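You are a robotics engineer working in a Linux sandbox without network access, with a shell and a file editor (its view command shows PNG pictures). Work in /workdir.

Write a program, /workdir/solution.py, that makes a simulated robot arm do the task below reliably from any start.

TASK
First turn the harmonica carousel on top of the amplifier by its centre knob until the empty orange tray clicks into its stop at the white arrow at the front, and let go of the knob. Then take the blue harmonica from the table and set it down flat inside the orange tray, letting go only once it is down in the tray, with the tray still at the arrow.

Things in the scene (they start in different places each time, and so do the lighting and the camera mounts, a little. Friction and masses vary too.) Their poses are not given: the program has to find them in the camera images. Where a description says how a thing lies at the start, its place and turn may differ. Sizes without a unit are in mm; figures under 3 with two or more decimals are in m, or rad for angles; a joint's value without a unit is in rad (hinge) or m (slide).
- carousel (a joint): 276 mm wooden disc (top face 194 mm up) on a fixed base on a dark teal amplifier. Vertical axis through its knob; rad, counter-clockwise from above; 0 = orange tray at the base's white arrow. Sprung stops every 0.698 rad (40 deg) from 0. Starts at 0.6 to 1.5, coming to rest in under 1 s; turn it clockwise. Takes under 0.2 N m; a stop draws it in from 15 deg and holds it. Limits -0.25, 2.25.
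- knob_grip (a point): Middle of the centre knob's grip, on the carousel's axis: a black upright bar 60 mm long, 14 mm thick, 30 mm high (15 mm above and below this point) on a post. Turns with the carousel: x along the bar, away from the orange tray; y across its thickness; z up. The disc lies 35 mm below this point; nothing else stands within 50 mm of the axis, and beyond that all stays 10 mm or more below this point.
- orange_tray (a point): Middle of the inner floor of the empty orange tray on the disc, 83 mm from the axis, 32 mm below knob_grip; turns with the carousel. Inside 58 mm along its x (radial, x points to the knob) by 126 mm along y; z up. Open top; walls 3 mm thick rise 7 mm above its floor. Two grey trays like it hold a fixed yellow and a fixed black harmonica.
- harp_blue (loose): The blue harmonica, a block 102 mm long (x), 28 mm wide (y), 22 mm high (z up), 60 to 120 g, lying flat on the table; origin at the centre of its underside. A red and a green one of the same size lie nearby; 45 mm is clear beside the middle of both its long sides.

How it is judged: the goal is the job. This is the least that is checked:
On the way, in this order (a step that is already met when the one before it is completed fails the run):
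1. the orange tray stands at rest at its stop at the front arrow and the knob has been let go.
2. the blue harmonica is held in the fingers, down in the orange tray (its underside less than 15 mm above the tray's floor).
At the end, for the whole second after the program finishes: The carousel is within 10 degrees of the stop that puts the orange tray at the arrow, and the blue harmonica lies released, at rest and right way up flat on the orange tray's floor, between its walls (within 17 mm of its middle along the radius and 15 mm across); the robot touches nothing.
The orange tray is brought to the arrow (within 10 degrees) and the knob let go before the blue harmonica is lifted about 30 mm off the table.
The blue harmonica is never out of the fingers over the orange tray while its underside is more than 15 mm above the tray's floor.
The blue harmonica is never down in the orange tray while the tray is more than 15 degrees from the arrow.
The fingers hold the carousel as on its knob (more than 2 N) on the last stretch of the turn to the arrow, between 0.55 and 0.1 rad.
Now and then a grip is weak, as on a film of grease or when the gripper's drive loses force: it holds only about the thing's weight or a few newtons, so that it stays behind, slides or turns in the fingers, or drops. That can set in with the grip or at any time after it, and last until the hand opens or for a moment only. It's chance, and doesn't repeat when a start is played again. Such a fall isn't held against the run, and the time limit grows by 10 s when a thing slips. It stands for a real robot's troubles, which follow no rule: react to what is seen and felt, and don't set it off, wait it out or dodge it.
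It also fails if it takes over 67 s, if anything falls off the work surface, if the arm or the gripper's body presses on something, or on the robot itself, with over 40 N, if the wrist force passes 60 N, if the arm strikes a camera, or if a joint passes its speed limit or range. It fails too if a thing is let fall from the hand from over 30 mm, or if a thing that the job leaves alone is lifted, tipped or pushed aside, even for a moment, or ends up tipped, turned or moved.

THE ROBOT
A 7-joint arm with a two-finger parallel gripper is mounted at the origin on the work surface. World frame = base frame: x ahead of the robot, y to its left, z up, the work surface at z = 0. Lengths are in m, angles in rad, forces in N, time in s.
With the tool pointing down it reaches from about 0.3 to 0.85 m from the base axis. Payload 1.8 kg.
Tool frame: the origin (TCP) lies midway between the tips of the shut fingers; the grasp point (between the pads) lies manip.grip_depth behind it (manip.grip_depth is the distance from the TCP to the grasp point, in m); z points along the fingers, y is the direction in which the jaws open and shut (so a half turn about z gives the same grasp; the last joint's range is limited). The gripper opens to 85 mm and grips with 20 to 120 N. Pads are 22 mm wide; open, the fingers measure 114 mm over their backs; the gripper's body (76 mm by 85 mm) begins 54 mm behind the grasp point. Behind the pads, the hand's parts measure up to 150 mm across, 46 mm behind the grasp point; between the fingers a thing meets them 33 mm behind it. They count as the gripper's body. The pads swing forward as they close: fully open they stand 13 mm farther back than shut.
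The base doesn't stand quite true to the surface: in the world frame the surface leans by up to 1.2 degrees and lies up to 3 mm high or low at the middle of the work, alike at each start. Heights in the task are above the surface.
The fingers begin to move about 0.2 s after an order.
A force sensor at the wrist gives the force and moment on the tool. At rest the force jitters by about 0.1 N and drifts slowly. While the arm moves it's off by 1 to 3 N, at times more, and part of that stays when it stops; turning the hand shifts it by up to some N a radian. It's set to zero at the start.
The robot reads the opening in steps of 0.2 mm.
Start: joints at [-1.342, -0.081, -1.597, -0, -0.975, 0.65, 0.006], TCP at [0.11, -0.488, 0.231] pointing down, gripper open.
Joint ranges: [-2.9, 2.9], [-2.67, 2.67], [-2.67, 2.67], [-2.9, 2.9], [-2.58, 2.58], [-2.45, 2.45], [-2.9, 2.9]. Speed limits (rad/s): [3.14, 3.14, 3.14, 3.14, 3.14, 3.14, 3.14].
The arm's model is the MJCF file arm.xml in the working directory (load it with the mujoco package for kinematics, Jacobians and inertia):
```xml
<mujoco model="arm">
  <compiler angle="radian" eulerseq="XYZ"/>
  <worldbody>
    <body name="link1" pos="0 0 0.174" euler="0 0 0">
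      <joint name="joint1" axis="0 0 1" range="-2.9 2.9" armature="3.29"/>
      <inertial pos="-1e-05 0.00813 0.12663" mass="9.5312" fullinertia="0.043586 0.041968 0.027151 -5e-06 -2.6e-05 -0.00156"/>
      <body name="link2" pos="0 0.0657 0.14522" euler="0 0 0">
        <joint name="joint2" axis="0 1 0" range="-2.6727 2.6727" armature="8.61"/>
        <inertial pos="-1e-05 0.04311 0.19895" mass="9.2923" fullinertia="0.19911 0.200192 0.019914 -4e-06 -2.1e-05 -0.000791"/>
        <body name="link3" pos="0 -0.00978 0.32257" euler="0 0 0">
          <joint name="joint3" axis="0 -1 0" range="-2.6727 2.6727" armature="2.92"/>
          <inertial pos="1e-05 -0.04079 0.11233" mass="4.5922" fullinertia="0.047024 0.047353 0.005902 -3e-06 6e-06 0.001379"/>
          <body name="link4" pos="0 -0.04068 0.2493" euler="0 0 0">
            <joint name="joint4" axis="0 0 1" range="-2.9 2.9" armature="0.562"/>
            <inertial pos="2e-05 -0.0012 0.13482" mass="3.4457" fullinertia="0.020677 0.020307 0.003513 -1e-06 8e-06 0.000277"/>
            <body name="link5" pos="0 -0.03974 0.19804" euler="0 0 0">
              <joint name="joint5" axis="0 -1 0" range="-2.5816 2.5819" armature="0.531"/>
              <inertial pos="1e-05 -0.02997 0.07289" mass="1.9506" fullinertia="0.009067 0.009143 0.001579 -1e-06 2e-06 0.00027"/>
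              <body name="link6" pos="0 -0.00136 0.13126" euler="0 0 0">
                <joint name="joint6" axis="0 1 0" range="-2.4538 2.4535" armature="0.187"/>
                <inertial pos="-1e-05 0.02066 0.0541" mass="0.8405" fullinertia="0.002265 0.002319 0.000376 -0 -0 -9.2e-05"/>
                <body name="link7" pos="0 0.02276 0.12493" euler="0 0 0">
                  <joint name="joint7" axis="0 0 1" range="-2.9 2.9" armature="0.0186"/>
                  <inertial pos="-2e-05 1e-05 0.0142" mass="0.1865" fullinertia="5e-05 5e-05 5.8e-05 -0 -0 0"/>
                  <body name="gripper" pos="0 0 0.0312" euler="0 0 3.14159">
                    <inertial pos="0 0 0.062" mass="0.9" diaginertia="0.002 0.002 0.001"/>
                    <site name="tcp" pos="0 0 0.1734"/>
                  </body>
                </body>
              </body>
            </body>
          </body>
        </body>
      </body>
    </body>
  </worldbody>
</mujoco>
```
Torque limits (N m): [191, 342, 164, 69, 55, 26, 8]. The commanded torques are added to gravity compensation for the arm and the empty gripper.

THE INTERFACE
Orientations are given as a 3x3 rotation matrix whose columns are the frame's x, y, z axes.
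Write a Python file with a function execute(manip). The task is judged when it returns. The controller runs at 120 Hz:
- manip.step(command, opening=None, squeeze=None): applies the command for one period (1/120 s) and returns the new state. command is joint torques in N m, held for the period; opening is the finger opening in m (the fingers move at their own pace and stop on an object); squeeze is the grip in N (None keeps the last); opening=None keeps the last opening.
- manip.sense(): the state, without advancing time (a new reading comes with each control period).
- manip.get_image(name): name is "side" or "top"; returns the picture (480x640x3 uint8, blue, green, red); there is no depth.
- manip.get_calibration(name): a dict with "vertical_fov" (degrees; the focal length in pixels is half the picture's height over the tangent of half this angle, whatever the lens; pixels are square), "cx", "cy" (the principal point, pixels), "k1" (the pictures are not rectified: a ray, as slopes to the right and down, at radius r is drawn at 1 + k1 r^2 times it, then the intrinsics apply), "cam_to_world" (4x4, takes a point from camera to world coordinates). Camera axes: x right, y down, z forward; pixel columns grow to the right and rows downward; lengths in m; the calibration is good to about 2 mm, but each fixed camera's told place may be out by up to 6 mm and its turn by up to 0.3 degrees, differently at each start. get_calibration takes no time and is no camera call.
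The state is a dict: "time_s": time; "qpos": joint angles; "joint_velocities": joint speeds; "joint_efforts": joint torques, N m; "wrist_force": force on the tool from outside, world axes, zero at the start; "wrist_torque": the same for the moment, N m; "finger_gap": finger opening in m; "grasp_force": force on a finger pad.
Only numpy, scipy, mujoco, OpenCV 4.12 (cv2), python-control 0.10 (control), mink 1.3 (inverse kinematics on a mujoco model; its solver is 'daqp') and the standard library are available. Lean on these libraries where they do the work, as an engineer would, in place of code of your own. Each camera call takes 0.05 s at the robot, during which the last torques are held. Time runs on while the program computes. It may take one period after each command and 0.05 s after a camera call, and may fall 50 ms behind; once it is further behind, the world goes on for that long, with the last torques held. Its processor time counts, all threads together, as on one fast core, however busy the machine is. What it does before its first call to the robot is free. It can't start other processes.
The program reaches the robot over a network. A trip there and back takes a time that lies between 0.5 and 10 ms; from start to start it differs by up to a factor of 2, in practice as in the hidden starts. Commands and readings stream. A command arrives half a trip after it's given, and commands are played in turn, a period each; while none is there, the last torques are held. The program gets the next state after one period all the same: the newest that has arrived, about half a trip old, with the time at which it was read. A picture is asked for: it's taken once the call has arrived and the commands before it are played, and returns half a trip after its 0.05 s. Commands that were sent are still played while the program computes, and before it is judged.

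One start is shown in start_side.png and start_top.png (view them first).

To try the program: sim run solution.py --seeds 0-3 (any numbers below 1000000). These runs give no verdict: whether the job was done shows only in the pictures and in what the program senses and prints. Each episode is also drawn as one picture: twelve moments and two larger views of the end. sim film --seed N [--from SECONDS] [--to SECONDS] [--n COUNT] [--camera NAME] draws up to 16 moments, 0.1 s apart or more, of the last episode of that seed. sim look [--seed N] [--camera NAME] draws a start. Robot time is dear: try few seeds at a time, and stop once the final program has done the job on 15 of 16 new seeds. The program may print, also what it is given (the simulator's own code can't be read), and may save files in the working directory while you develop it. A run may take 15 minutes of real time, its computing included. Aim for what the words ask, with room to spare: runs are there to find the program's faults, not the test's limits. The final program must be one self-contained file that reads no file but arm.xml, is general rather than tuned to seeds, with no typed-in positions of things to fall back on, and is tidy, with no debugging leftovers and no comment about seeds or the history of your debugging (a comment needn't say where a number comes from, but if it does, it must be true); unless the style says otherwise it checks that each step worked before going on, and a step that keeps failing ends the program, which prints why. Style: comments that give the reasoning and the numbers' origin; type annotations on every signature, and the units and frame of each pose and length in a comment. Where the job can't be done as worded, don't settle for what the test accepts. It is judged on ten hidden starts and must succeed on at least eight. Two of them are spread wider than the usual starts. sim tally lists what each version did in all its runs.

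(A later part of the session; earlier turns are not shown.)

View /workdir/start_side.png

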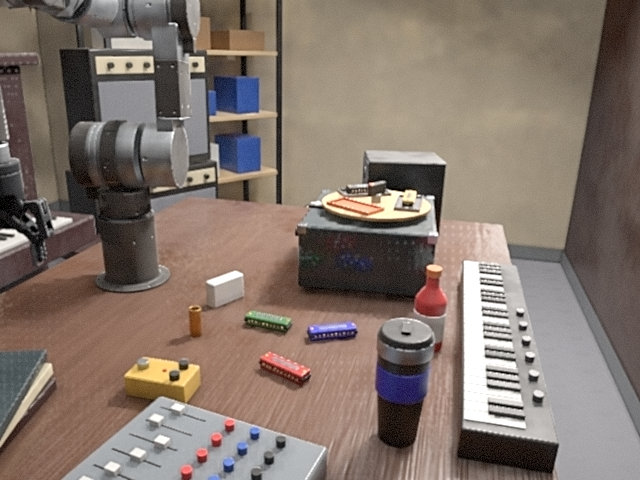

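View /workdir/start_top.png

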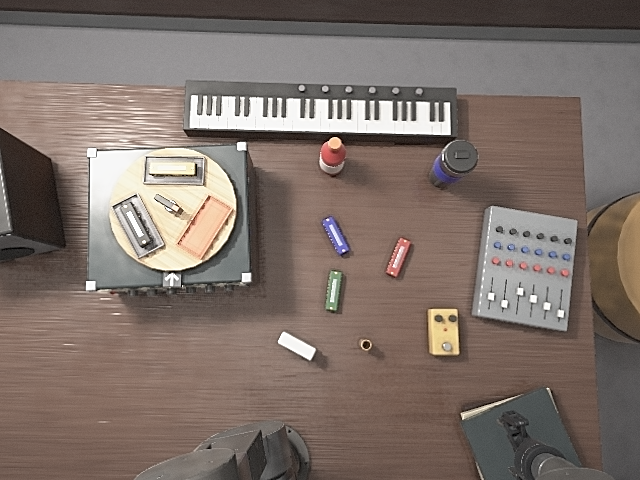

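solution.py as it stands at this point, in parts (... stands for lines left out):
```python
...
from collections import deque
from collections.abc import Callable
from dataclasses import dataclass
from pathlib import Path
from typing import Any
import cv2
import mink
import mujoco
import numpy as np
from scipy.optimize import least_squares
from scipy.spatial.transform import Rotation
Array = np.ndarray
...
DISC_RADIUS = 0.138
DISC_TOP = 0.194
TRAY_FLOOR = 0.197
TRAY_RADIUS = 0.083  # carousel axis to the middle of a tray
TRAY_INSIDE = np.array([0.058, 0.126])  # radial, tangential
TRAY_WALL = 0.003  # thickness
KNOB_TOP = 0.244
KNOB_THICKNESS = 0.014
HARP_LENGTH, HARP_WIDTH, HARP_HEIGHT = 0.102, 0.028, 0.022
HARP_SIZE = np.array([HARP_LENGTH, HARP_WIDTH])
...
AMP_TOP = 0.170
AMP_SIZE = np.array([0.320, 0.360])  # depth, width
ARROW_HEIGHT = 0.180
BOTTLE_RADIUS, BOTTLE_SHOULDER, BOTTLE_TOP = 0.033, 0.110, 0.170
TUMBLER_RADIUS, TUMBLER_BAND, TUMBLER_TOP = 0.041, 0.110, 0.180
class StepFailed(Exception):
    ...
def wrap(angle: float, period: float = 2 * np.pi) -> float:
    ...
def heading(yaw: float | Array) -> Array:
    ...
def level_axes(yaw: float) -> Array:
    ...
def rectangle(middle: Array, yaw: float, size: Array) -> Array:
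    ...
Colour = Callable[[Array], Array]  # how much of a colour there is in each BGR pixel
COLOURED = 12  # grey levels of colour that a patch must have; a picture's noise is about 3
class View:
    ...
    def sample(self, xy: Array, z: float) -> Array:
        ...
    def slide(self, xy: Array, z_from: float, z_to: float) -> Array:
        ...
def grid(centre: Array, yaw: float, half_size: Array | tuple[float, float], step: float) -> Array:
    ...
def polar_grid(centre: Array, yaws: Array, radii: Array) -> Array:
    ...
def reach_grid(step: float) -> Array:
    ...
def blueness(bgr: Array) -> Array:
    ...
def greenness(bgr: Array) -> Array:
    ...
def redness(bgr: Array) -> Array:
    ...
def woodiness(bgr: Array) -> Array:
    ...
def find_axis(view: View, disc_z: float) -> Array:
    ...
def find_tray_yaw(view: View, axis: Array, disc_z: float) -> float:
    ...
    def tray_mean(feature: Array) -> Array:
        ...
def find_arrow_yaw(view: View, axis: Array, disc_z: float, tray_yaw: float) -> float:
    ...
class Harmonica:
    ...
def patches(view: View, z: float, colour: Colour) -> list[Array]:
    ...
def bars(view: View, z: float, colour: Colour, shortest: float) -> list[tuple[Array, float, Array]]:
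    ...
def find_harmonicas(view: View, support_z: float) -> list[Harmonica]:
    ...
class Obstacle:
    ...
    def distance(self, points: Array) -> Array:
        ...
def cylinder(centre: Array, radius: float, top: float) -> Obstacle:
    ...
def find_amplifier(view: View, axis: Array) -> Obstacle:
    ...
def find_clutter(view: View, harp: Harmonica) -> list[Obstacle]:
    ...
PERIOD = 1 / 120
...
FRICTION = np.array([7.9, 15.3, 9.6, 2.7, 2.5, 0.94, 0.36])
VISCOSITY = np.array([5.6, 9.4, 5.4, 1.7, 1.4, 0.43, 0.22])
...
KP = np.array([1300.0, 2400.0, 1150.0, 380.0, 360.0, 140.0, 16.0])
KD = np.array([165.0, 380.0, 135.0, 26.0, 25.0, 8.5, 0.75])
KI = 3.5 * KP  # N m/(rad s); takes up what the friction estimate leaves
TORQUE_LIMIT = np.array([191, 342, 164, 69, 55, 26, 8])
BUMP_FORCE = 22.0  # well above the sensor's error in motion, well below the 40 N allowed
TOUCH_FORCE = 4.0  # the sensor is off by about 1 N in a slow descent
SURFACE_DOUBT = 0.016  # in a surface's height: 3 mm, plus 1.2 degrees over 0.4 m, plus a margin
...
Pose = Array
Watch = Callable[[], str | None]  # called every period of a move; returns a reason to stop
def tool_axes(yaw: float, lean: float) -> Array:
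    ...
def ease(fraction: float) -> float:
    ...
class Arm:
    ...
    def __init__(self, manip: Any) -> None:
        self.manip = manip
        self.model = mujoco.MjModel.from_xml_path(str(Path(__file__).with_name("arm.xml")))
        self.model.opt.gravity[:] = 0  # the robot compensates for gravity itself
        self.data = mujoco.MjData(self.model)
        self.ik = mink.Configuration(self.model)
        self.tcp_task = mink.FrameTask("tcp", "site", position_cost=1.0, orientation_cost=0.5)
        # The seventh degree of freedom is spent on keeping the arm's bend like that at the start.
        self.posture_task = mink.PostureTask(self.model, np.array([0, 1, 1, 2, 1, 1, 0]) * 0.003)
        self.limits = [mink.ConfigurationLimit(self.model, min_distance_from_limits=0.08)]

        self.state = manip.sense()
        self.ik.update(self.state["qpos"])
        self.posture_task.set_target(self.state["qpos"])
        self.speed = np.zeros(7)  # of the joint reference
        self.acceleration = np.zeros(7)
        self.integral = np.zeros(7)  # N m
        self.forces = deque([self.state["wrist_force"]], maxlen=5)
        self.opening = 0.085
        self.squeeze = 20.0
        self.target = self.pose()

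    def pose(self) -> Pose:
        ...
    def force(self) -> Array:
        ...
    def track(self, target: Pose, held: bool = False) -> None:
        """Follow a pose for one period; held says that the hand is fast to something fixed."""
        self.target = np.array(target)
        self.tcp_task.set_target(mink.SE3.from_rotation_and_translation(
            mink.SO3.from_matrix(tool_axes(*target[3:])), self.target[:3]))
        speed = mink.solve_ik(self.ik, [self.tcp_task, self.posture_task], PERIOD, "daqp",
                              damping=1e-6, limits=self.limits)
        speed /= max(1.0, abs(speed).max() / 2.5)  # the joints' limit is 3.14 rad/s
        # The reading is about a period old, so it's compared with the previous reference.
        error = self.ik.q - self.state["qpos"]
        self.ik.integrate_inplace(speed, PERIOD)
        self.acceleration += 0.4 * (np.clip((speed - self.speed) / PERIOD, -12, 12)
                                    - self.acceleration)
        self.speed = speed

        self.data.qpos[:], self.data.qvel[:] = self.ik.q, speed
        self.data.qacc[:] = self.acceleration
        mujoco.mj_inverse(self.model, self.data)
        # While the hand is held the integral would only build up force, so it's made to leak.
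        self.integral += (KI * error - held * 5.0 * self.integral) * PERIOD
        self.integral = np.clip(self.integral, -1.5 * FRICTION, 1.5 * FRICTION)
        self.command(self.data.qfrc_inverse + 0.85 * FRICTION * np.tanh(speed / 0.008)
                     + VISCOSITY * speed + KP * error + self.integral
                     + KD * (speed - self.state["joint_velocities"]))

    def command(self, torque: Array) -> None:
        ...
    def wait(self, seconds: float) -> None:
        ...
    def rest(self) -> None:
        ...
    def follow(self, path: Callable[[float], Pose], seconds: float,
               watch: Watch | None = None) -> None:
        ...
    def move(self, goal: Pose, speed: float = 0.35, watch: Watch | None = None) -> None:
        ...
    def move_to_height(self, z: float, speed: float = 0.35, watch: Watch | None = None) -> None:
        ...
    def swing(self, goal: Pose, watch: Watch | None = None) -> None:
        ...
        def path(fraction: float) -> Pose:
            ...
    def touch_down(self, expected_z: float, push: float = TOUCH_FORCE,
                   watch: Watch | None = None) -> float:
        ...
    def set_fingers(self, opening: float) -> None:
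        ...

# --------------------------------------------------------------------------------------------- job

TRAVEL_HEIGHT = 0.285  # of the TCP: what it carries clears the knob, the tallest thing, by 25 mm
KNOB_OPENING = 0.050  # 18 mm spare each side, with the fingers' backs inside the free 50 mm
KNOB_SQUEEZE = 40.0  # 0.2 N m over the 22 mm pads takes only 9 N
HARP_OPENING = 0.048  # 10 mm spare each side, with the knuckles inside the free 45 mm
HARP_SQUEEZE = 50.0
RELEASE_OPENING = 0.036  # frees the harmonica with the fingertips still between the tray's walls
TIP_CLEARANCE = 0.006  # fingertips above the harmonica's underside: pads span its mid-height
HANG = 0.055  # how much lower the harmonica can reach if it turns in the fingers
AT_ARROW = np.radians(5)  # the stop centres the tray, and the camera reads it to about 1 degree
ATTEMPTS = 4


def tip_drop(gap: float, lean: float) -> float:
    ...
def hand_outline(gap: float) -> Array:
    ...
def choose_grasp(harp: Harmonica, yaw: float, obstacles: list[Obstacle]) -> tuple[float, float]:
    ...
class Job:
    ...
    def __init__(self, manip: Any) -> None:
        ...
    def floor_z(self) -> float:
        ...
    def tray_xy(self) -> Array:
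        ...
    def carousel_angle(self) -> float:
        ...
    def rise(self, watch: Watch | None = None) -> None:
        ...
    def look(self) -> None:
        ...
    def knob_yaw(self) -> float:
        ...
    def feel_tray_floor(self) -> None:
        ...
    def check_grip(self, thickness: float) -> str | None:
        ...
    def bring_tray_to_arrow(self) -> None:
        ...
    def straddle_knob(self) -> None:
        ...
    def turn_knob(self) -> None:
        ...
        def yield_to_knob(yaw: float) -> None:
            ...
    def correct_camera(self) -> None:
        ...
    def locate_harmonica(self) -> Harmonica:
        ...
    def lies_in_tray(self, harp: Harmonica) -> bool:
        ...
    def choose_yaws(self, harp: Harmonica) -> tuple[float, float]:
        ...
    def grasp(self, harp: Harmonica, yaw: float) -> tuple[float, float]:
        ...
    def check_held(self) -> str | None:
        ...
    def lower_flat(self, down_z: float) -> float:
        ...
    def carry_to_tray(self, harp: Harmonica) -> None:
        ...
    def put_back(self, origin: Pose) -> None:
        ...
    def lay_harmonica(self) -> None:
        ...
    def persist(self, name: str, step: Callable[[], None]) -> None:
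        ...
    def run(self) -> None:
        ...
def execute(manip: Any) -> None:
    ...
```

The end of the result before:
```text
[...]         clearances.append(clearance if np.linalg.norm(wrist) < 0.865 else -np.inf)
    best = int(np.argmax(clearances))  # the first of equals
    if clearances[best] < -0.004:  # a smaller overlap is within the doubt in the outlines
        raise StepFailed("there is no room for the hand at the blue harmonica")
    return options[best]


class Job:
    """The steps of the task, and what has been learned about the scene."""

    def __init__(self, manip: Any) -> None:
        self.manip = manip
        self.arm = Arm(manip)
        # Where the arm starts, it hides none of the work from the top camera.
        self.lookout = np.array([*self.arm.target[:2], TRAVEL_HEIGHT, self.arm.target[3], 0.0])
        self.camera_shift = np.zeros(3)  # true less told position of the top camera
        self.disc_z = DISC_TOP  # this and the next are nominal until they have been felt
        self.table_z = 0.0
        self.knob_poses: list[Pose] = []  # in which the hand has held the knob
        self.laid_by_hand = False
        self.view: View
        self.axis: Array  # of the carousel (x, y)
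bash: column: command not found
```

```bash
cd /workdir/dev; sed -i 's/str(Path(__file__).with_name("arm.xml"))/"arm.xml"/' arm.py; sed -i '/^from pathlib/d' head.py
python - <<'E'
s=open('arm.py').read()
s=s.replace("        self.speed = np.zeros(7)  # of the joint reference\n        self.acceleration = np.zeros(7)\n","        self.speed = np.zeros(7)  # rad/s, of the joint reference\n        self.acceleration = np.zeros(7)  # rad/s^2, of the same, smoothed\n")
s=s.replace("        self.command(self.data.qfrc_inverse","        # Friction varies, and overdoing it would make the joints hunt, so 85 % is fed forward.\n        self.command(self.data.qfrc_inverse")
open('arm.py','w').write(s)
s=open('job.py').read()
s=s.replace("HARP_SQUEEZE = 50.0\n","HARP_SQUEEZE = 50.0  # firm enough that 120 g doesn't turn in the pads, even held off-centre\n")
open('job.py','w').write(s)
E
cat head.py vision.py arm.py job.py | grep -v "^ *print('  " > ../solution.py; python vtest.py | grep -v -e blob -e reds | awk '{print $2=="FAIL"?$0:"ok"}' | sort | uniq -c;  python vtest.py | grep -c "1 True"; cd ..; grep -n -e DBG -e "print(" solution.py; sim run solution.py --seeds 200-207
```

```text
    105 ok
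105
862:        print(f"Done: the blue harmonica lies {np.linalg.norm(harp.xy - self.tray_xy()) * 1000:.0f}"
875:                print(f"{self.arm.state['time_s']:.1f} s, {name}: {failure}.")
895:        print(f"Stopped: {failure}.")
seed 200: ran (32.77 s, 0.1 s of it while the program computed)
  peaks (forces smoothed over 0.04 s; joint_speed as a share of its limit): {'wrist_N': 17.63, 'joint_speed': 0.44}
  printed:
    Done: the blue harmonica lies 2 mm from the middle of the orange tray, which is 0.5 degrees from the arrow.
seed 201: ran (33.46 s, 0.1 s of it while the program computed)
  peaks (forces smoothed over 0.04 s; joint_speed as a share of its limit): {'wrist_N': 18.03, 'joint_speed': 0.6}
  printed:
    Done: the blue harmonica lies 3 mm from the middle of the orange tray, which is 0.5 degrees from the arrow.
seed 202: ran (33.37 s, 0.11 s of it while the program computed)
  peaks (forces smoothed over 0.04 s; joint_speed as a share of its limit): {'wrist_N': 17.99, 'joint_speed': 0.45}
  printed:
    Done: the blue harmonica lies 4 mm from the middle of the orange tray, which is 0.5 degrees from the arrow.
seed 203: ran (33.77 s, 0.1 s of it while the program computed)
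  peaks (forces smoothed over 0.04 s; joint_speed as a share of its limit): {'wrist_N': 18.65, 'joint_speed': 0.44}
  printed:
    Done: the blue harmonica lies 1 mm from the middle of the orange tray, which is 0.2 degrees from the arrow.
seed 204: ran (33.72 s, 0.12 s of it while the program computed)
  peaks (forces smoothed over 0.04 s; joint_speed as a share of its limit): {'wrist_N': 18.6, 'joint_speed': 0.6}
  printed:
    Done: the blue harmonica lies 2 mm from the middle of the orange tray, which is 0.2 degrees from the arrow.
seed 205: ran (32.7 s, 0.11 s of it while the program computed)
  peaks (forces smoothed over 0.04 s; joint_speed as a share of its limit): {'wrist_N': 17.4, 'joint_speed': 0.44}
  printed:
    Done: the blue harmonica lies 3 mm from the middle of the orange tray, which is 0.2 degrees from the arrow.
seed 206: ran (33.73 s, 0.1 s of it while the program computed)
  peaks (forces smoothed over 0.04 s; joint_speed as a share of its limit): {'wrist_N': 18.43, 'joint_speed': 0.6}
  printed:
    Done: the blue harmonica lies 3 mm from the middle of the orange tray, which is 1.6 degrees from the arrow.
seed 207: ran (33.46 s, 0.08 s of it while the program computed)
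  peaks (forces smoothed over 0.04 s; joint_speed as a share of its limit): {'wrist_N': 17.76, 'joint_speed': 0.55}
  printed:
    Done: the blue harmonica lies 2 mm from the middle of the orange tray, which is 2.7 degrees from the arrow.
seed 200 drawn, picture: /workdir/pics/film_36_200.png
seed 201 drawn, picture: /workdir/pics/film_36_201.png
seed 202 drawn, picture: /workdir/pics/film_36_202.png
seed 203 drawn, picture: /workdir/pics/film_36_203.png
seed 204 drawn, picture: /workdir/pics/film_36_204.png
seed 205 drawn, picture: /workdir/pics/film_36_205.png
seed 206 drawn, picture: /workdir/pics/film_36_206.png
seed 207 drawn, picture: /workdir/pics/film_36_207.png
8 run
```

```bash
cd /workdir; sim run solution.py --seeds 208-215 | grep -v drawn; python - <<'E'
import cv2,glob,numpy as np
F=[sorted(glob.glob(f'pics/film_*_{s}.png'))[-1] for s in range(200,216)]
I=[cv2.imread(f) for f in F]
T=[i[675+90:675+350,50:500] for i in I]
cv2.imwrite('pics/m0.png',np.vstack([np.hstack(T[r*4:r*4+4]) for r in range(4)]))
# first and last side frames, and their difference
D=[np.hstack([i[0:225,0:300],np.clip(cv2.GaussianBlur(cv2.absdiff(cv2.GaussianBlur(i[0:225,0:300],(3,3),0),cv2.GaussianBlur(i[450:675,900:1200],(3,3),0)),(3,3),0).astype(int)*5,0,255).astype(np.uint8)]) for i in I]
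D+=[D[0]*0]*2
cv2.imwrite('pics/m1.png',np.vstack([np.hstack(D[r*3:r*3+3]) for r in range(6)]))
E
```

View /workdir/pics/m0.png

View /workdir/pics/m1.png

```text
seed 208: ran (32.86 s, 0.1 s of it while the program computed)
  peaks (forces smoothed over 0.04 s; joint_speed as a share of its limit): {'wrist_N': 17.67, 'joint_speed': 0.45}
  printed:
    Done: the blue harmonica lies 4 mm from the middle of the orange tray, which is 0.2 degrees from the arrow.
seed 209: ran (32.77 s, 0.09 s of it while the program computed)
  peaks (forces smoothed over 0.04 s; joint_speed as a share of its limit): {'wrist_N': 18.73, 'joint_speed': 0.57}
  printed:
    Done: the blue harmonica lies 2 mm from the middle of the orange tray, which is 0.2 degrees from the arrow.
seed 210: ran (33.72 s, 0.1 s of it while the program computed)
  peaks (forces smoothed over 0.04 s; joint_speed as a share of its limit): {'wrist_N': 18.2, 'joint_speed': 0.52}
  printed:
    Done: the blue harmonica lies 2 mm from the middle of the orange tray, which is 0.9 degrees from the arrow.
seed 211: ran (33.07 s, 0.08 s of it while the program computed)
  peaks (forces smoothed over 0.04 s; joint_speed as a share of its limit): {'wrist_N': 18.0, 'joint_speed': 0.6}
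  printed:
    Done: the blue harmonica lies 3 mm from the middle of the orange tray, which is 0.5 degrees from the arrow.
seed 212: ran (32.42 s, 0.17 s of it while the program computed)
  peaks (forces smoothed over 0.04 s; joint_speed as a share of its limit): {'wrist_N': 18.13, 'joint_speed': 0.6}
  printed:
    Done: the blue harmonica lies 2 mm from the middle of the orange tray, which is 0.5 degrees from the arrow.
seed 213: ran (33.42 s, 0.11 s of it while the program computed)
  peaks (forces smoothed over 0.04 s; joint_speed as a share of its limit): {'wrist_N': 17.84, 'joint_speed': 0.6}
  printed:
    Done: the blue harmonica lies 2 mm from the middle of the orange tray, which is 0.9 degrees from the arrow.
seed 214: ran (32.62 s, 0.08 s of it while the program computed)
  peaks (forces smoothed over 0.04 s; joint_speed as a share of its limit): {'wrist_N': 18.52, 'joint_speed': 0.6}
  printed:
    Done: the blue harmonica lies 2 mm from the middle of the orange tray, which is 1.3 degrees from the arrow.
seed 215: ran (33.07 s, 0.09 s of it while the program computed)
  peaks (forces smoothed over 0.04 s; joint_speed as a share of its limit): {'wrist_N': 18.1, 'joint_speed': 0.6}
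  printed:
    Done: the blue harmonica lies 3 mm from the middle of the orange tray, which is 0.2 degrees from the arrow.
8 run
```

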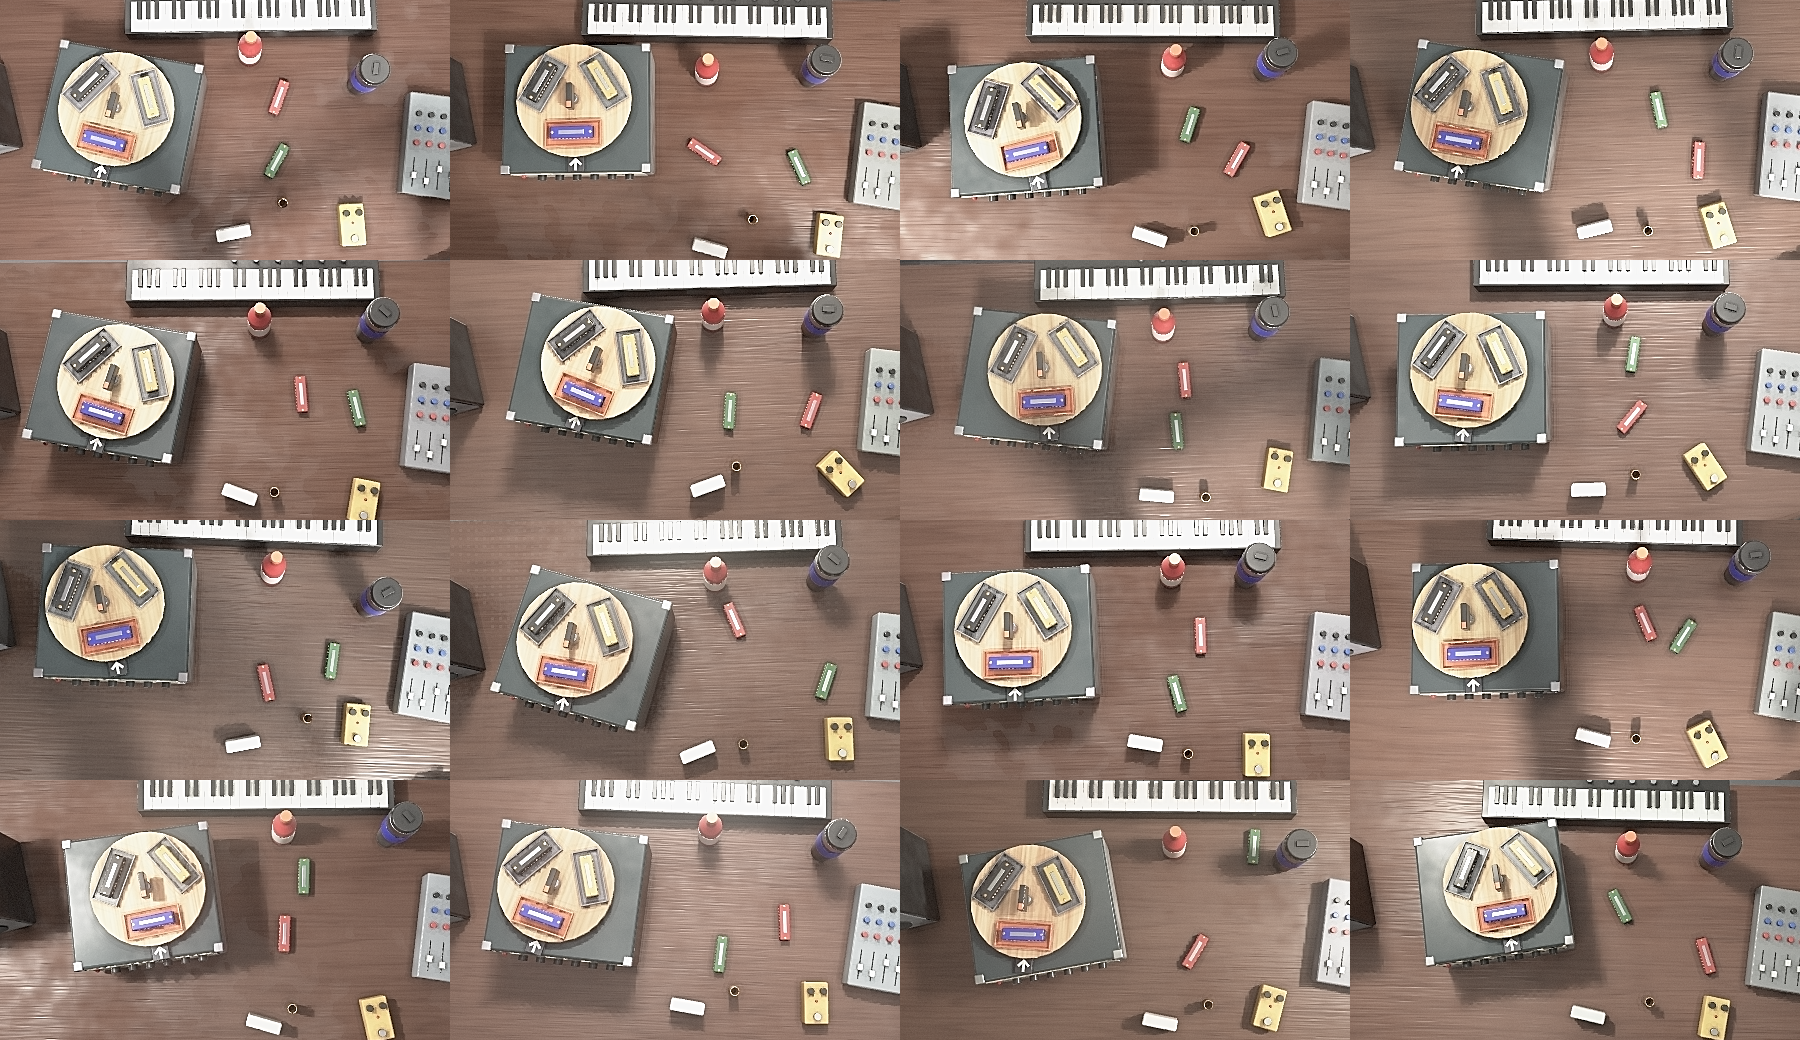

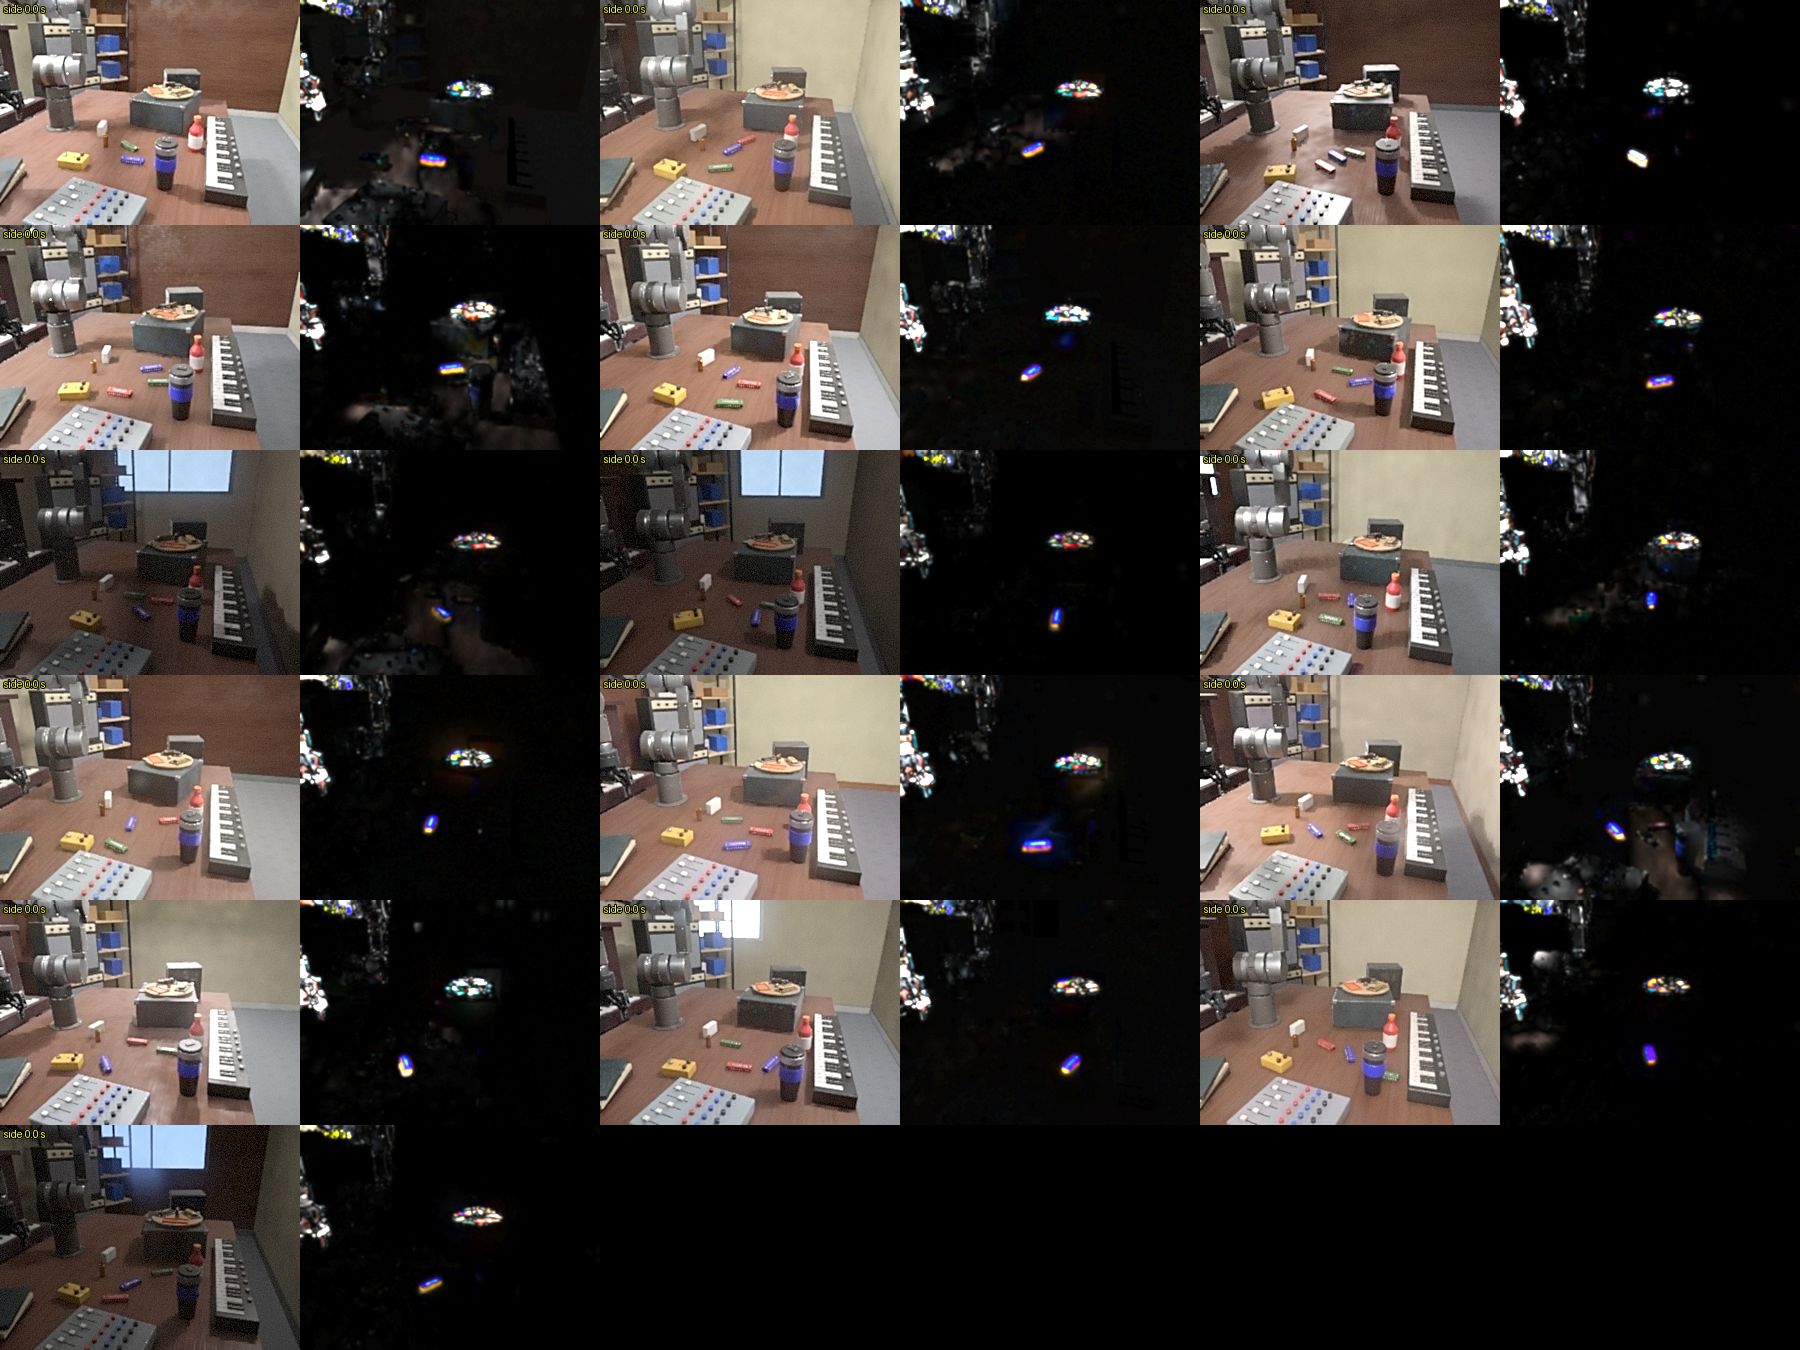

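```bash
cd /workdir; sim tally; rm -f try.py ta.py tb.py tc.py tk.py; python - <<'E'
import ast
src=open('solution.py').read(); t=ast.parse(src)
F=[n for n in ast.walk(t) if isinstance(n,ast.FunctionDef)]
print('unannotated',[f.name for f in F if f.returns is None or any(a.annotation is None and a.arg!='self' for a in f.args.args)])
used={n.id for n in ast.walk(t) if isinstance(n,ast.Name) and isinstance(n.ctx,ast.Load)}|{n.attr for n in ast.walk(t) if isinstance(n,ast.Attribute)}
defs={n.id for s in t.body if isinstance(s,ast.Assign) for x in s.targets for n in ast.walk(x) if isinstance(n,ast.Name)}|{f.name for f in F}|{a.asname or a.name for s in t.body if isinstance(s,(ast.Import,ast.ImportFrom)) for a in s.names}
print('unused',defs-used, 'lines',src.count('\n'))
E
grep -n -i -E "seed|debug|pickle|open\(|\.xml" solution.py; sha256sum solution.py; md5sum solution.py; ls
```

```text
versions 1-1: 2 runs
version 2, dev/cap.py: 10 runs, on seeds 2-11; peak wrist force 2 N, highest fall 0 mm, largest shift of a thing to be left alone 0 mm
version 3, dev/ident.py: 1 runs, on seeds 0; peak wrist force 2 N, highest fall 0 mm, largest shift of a thing to be left alone 0 mm
version 4, try.py: 1 runs, on seeds 1; peak wrist force 34 N, highest fall 0 mm, largest shift of a thing to be left alone 0 mm
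version 5, try.py: 6 runs, on seeds 2-7; peak wrist force 9 N, highest fall 0 mm, largest shift of a thing to be left alone 0 mm
version 6, ta.py: 1 runs, on seeds 8; peak wrist force 11 N, highest fall 153 mm, largest shift of a thing to be left alone 4 mm
version 7, tb.py: 1 runs, on seeds 9; peak wrist force 20 N, highest fall 64 mm, largest shift of a thing to be left alone 0 mm
version 8, tc.py: 1 runs, on seeds 10; peak wrist force 32 N, highest fall 32 mm, largest shift of a thing to be left alone 0 mm
version 9, try.py: 2 runs, on seeds 120,163; peak wrist force 23 N, highest fall 0 mm, largest shift of a thing to be left alone 0 mm
version 10, ta.py: 1 runs, on seeds 8; peak wrist force 20 N, highest fall 146 mm, largest shift of a thing to be left alone 0 mm
version 11, tc.py: 1 runs, on seeds 10; peak wrist force 20 N, highest fall 39 mm, largest shift of a thing to be left alone 0 mm
version 12, tk.py: 1 runs, on seeds 11; peak wrist force 19 N, highest fall 0 mm, largest shift of a thing to be left alone 0 mm
version 13, solution.py as it stands: 16 runs, on seeds 200-215; peak wrist force 19 N, highest fall 0 mm, largest shift of a thing to be left alone 0 mm
unannotated []
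unused {'__init__', 'execute'} lines 895
374:        self.model = mujoco.MjModel.from_xml_path("arm.xml")
581:        # Leaning outwards can take the wrist out of reach. In arm.xml it's 0.33 behind the TCP
074ca8584e1b30aa3567cc4fe388397a9f465637686d5a2e22d25c99e0fc3782  solution.py
512aebbb632fc1bf5090f1a9ae167622  solution.py
arm.xml
data
dev
pics
solution.py
start_side.png
start_top.png
```

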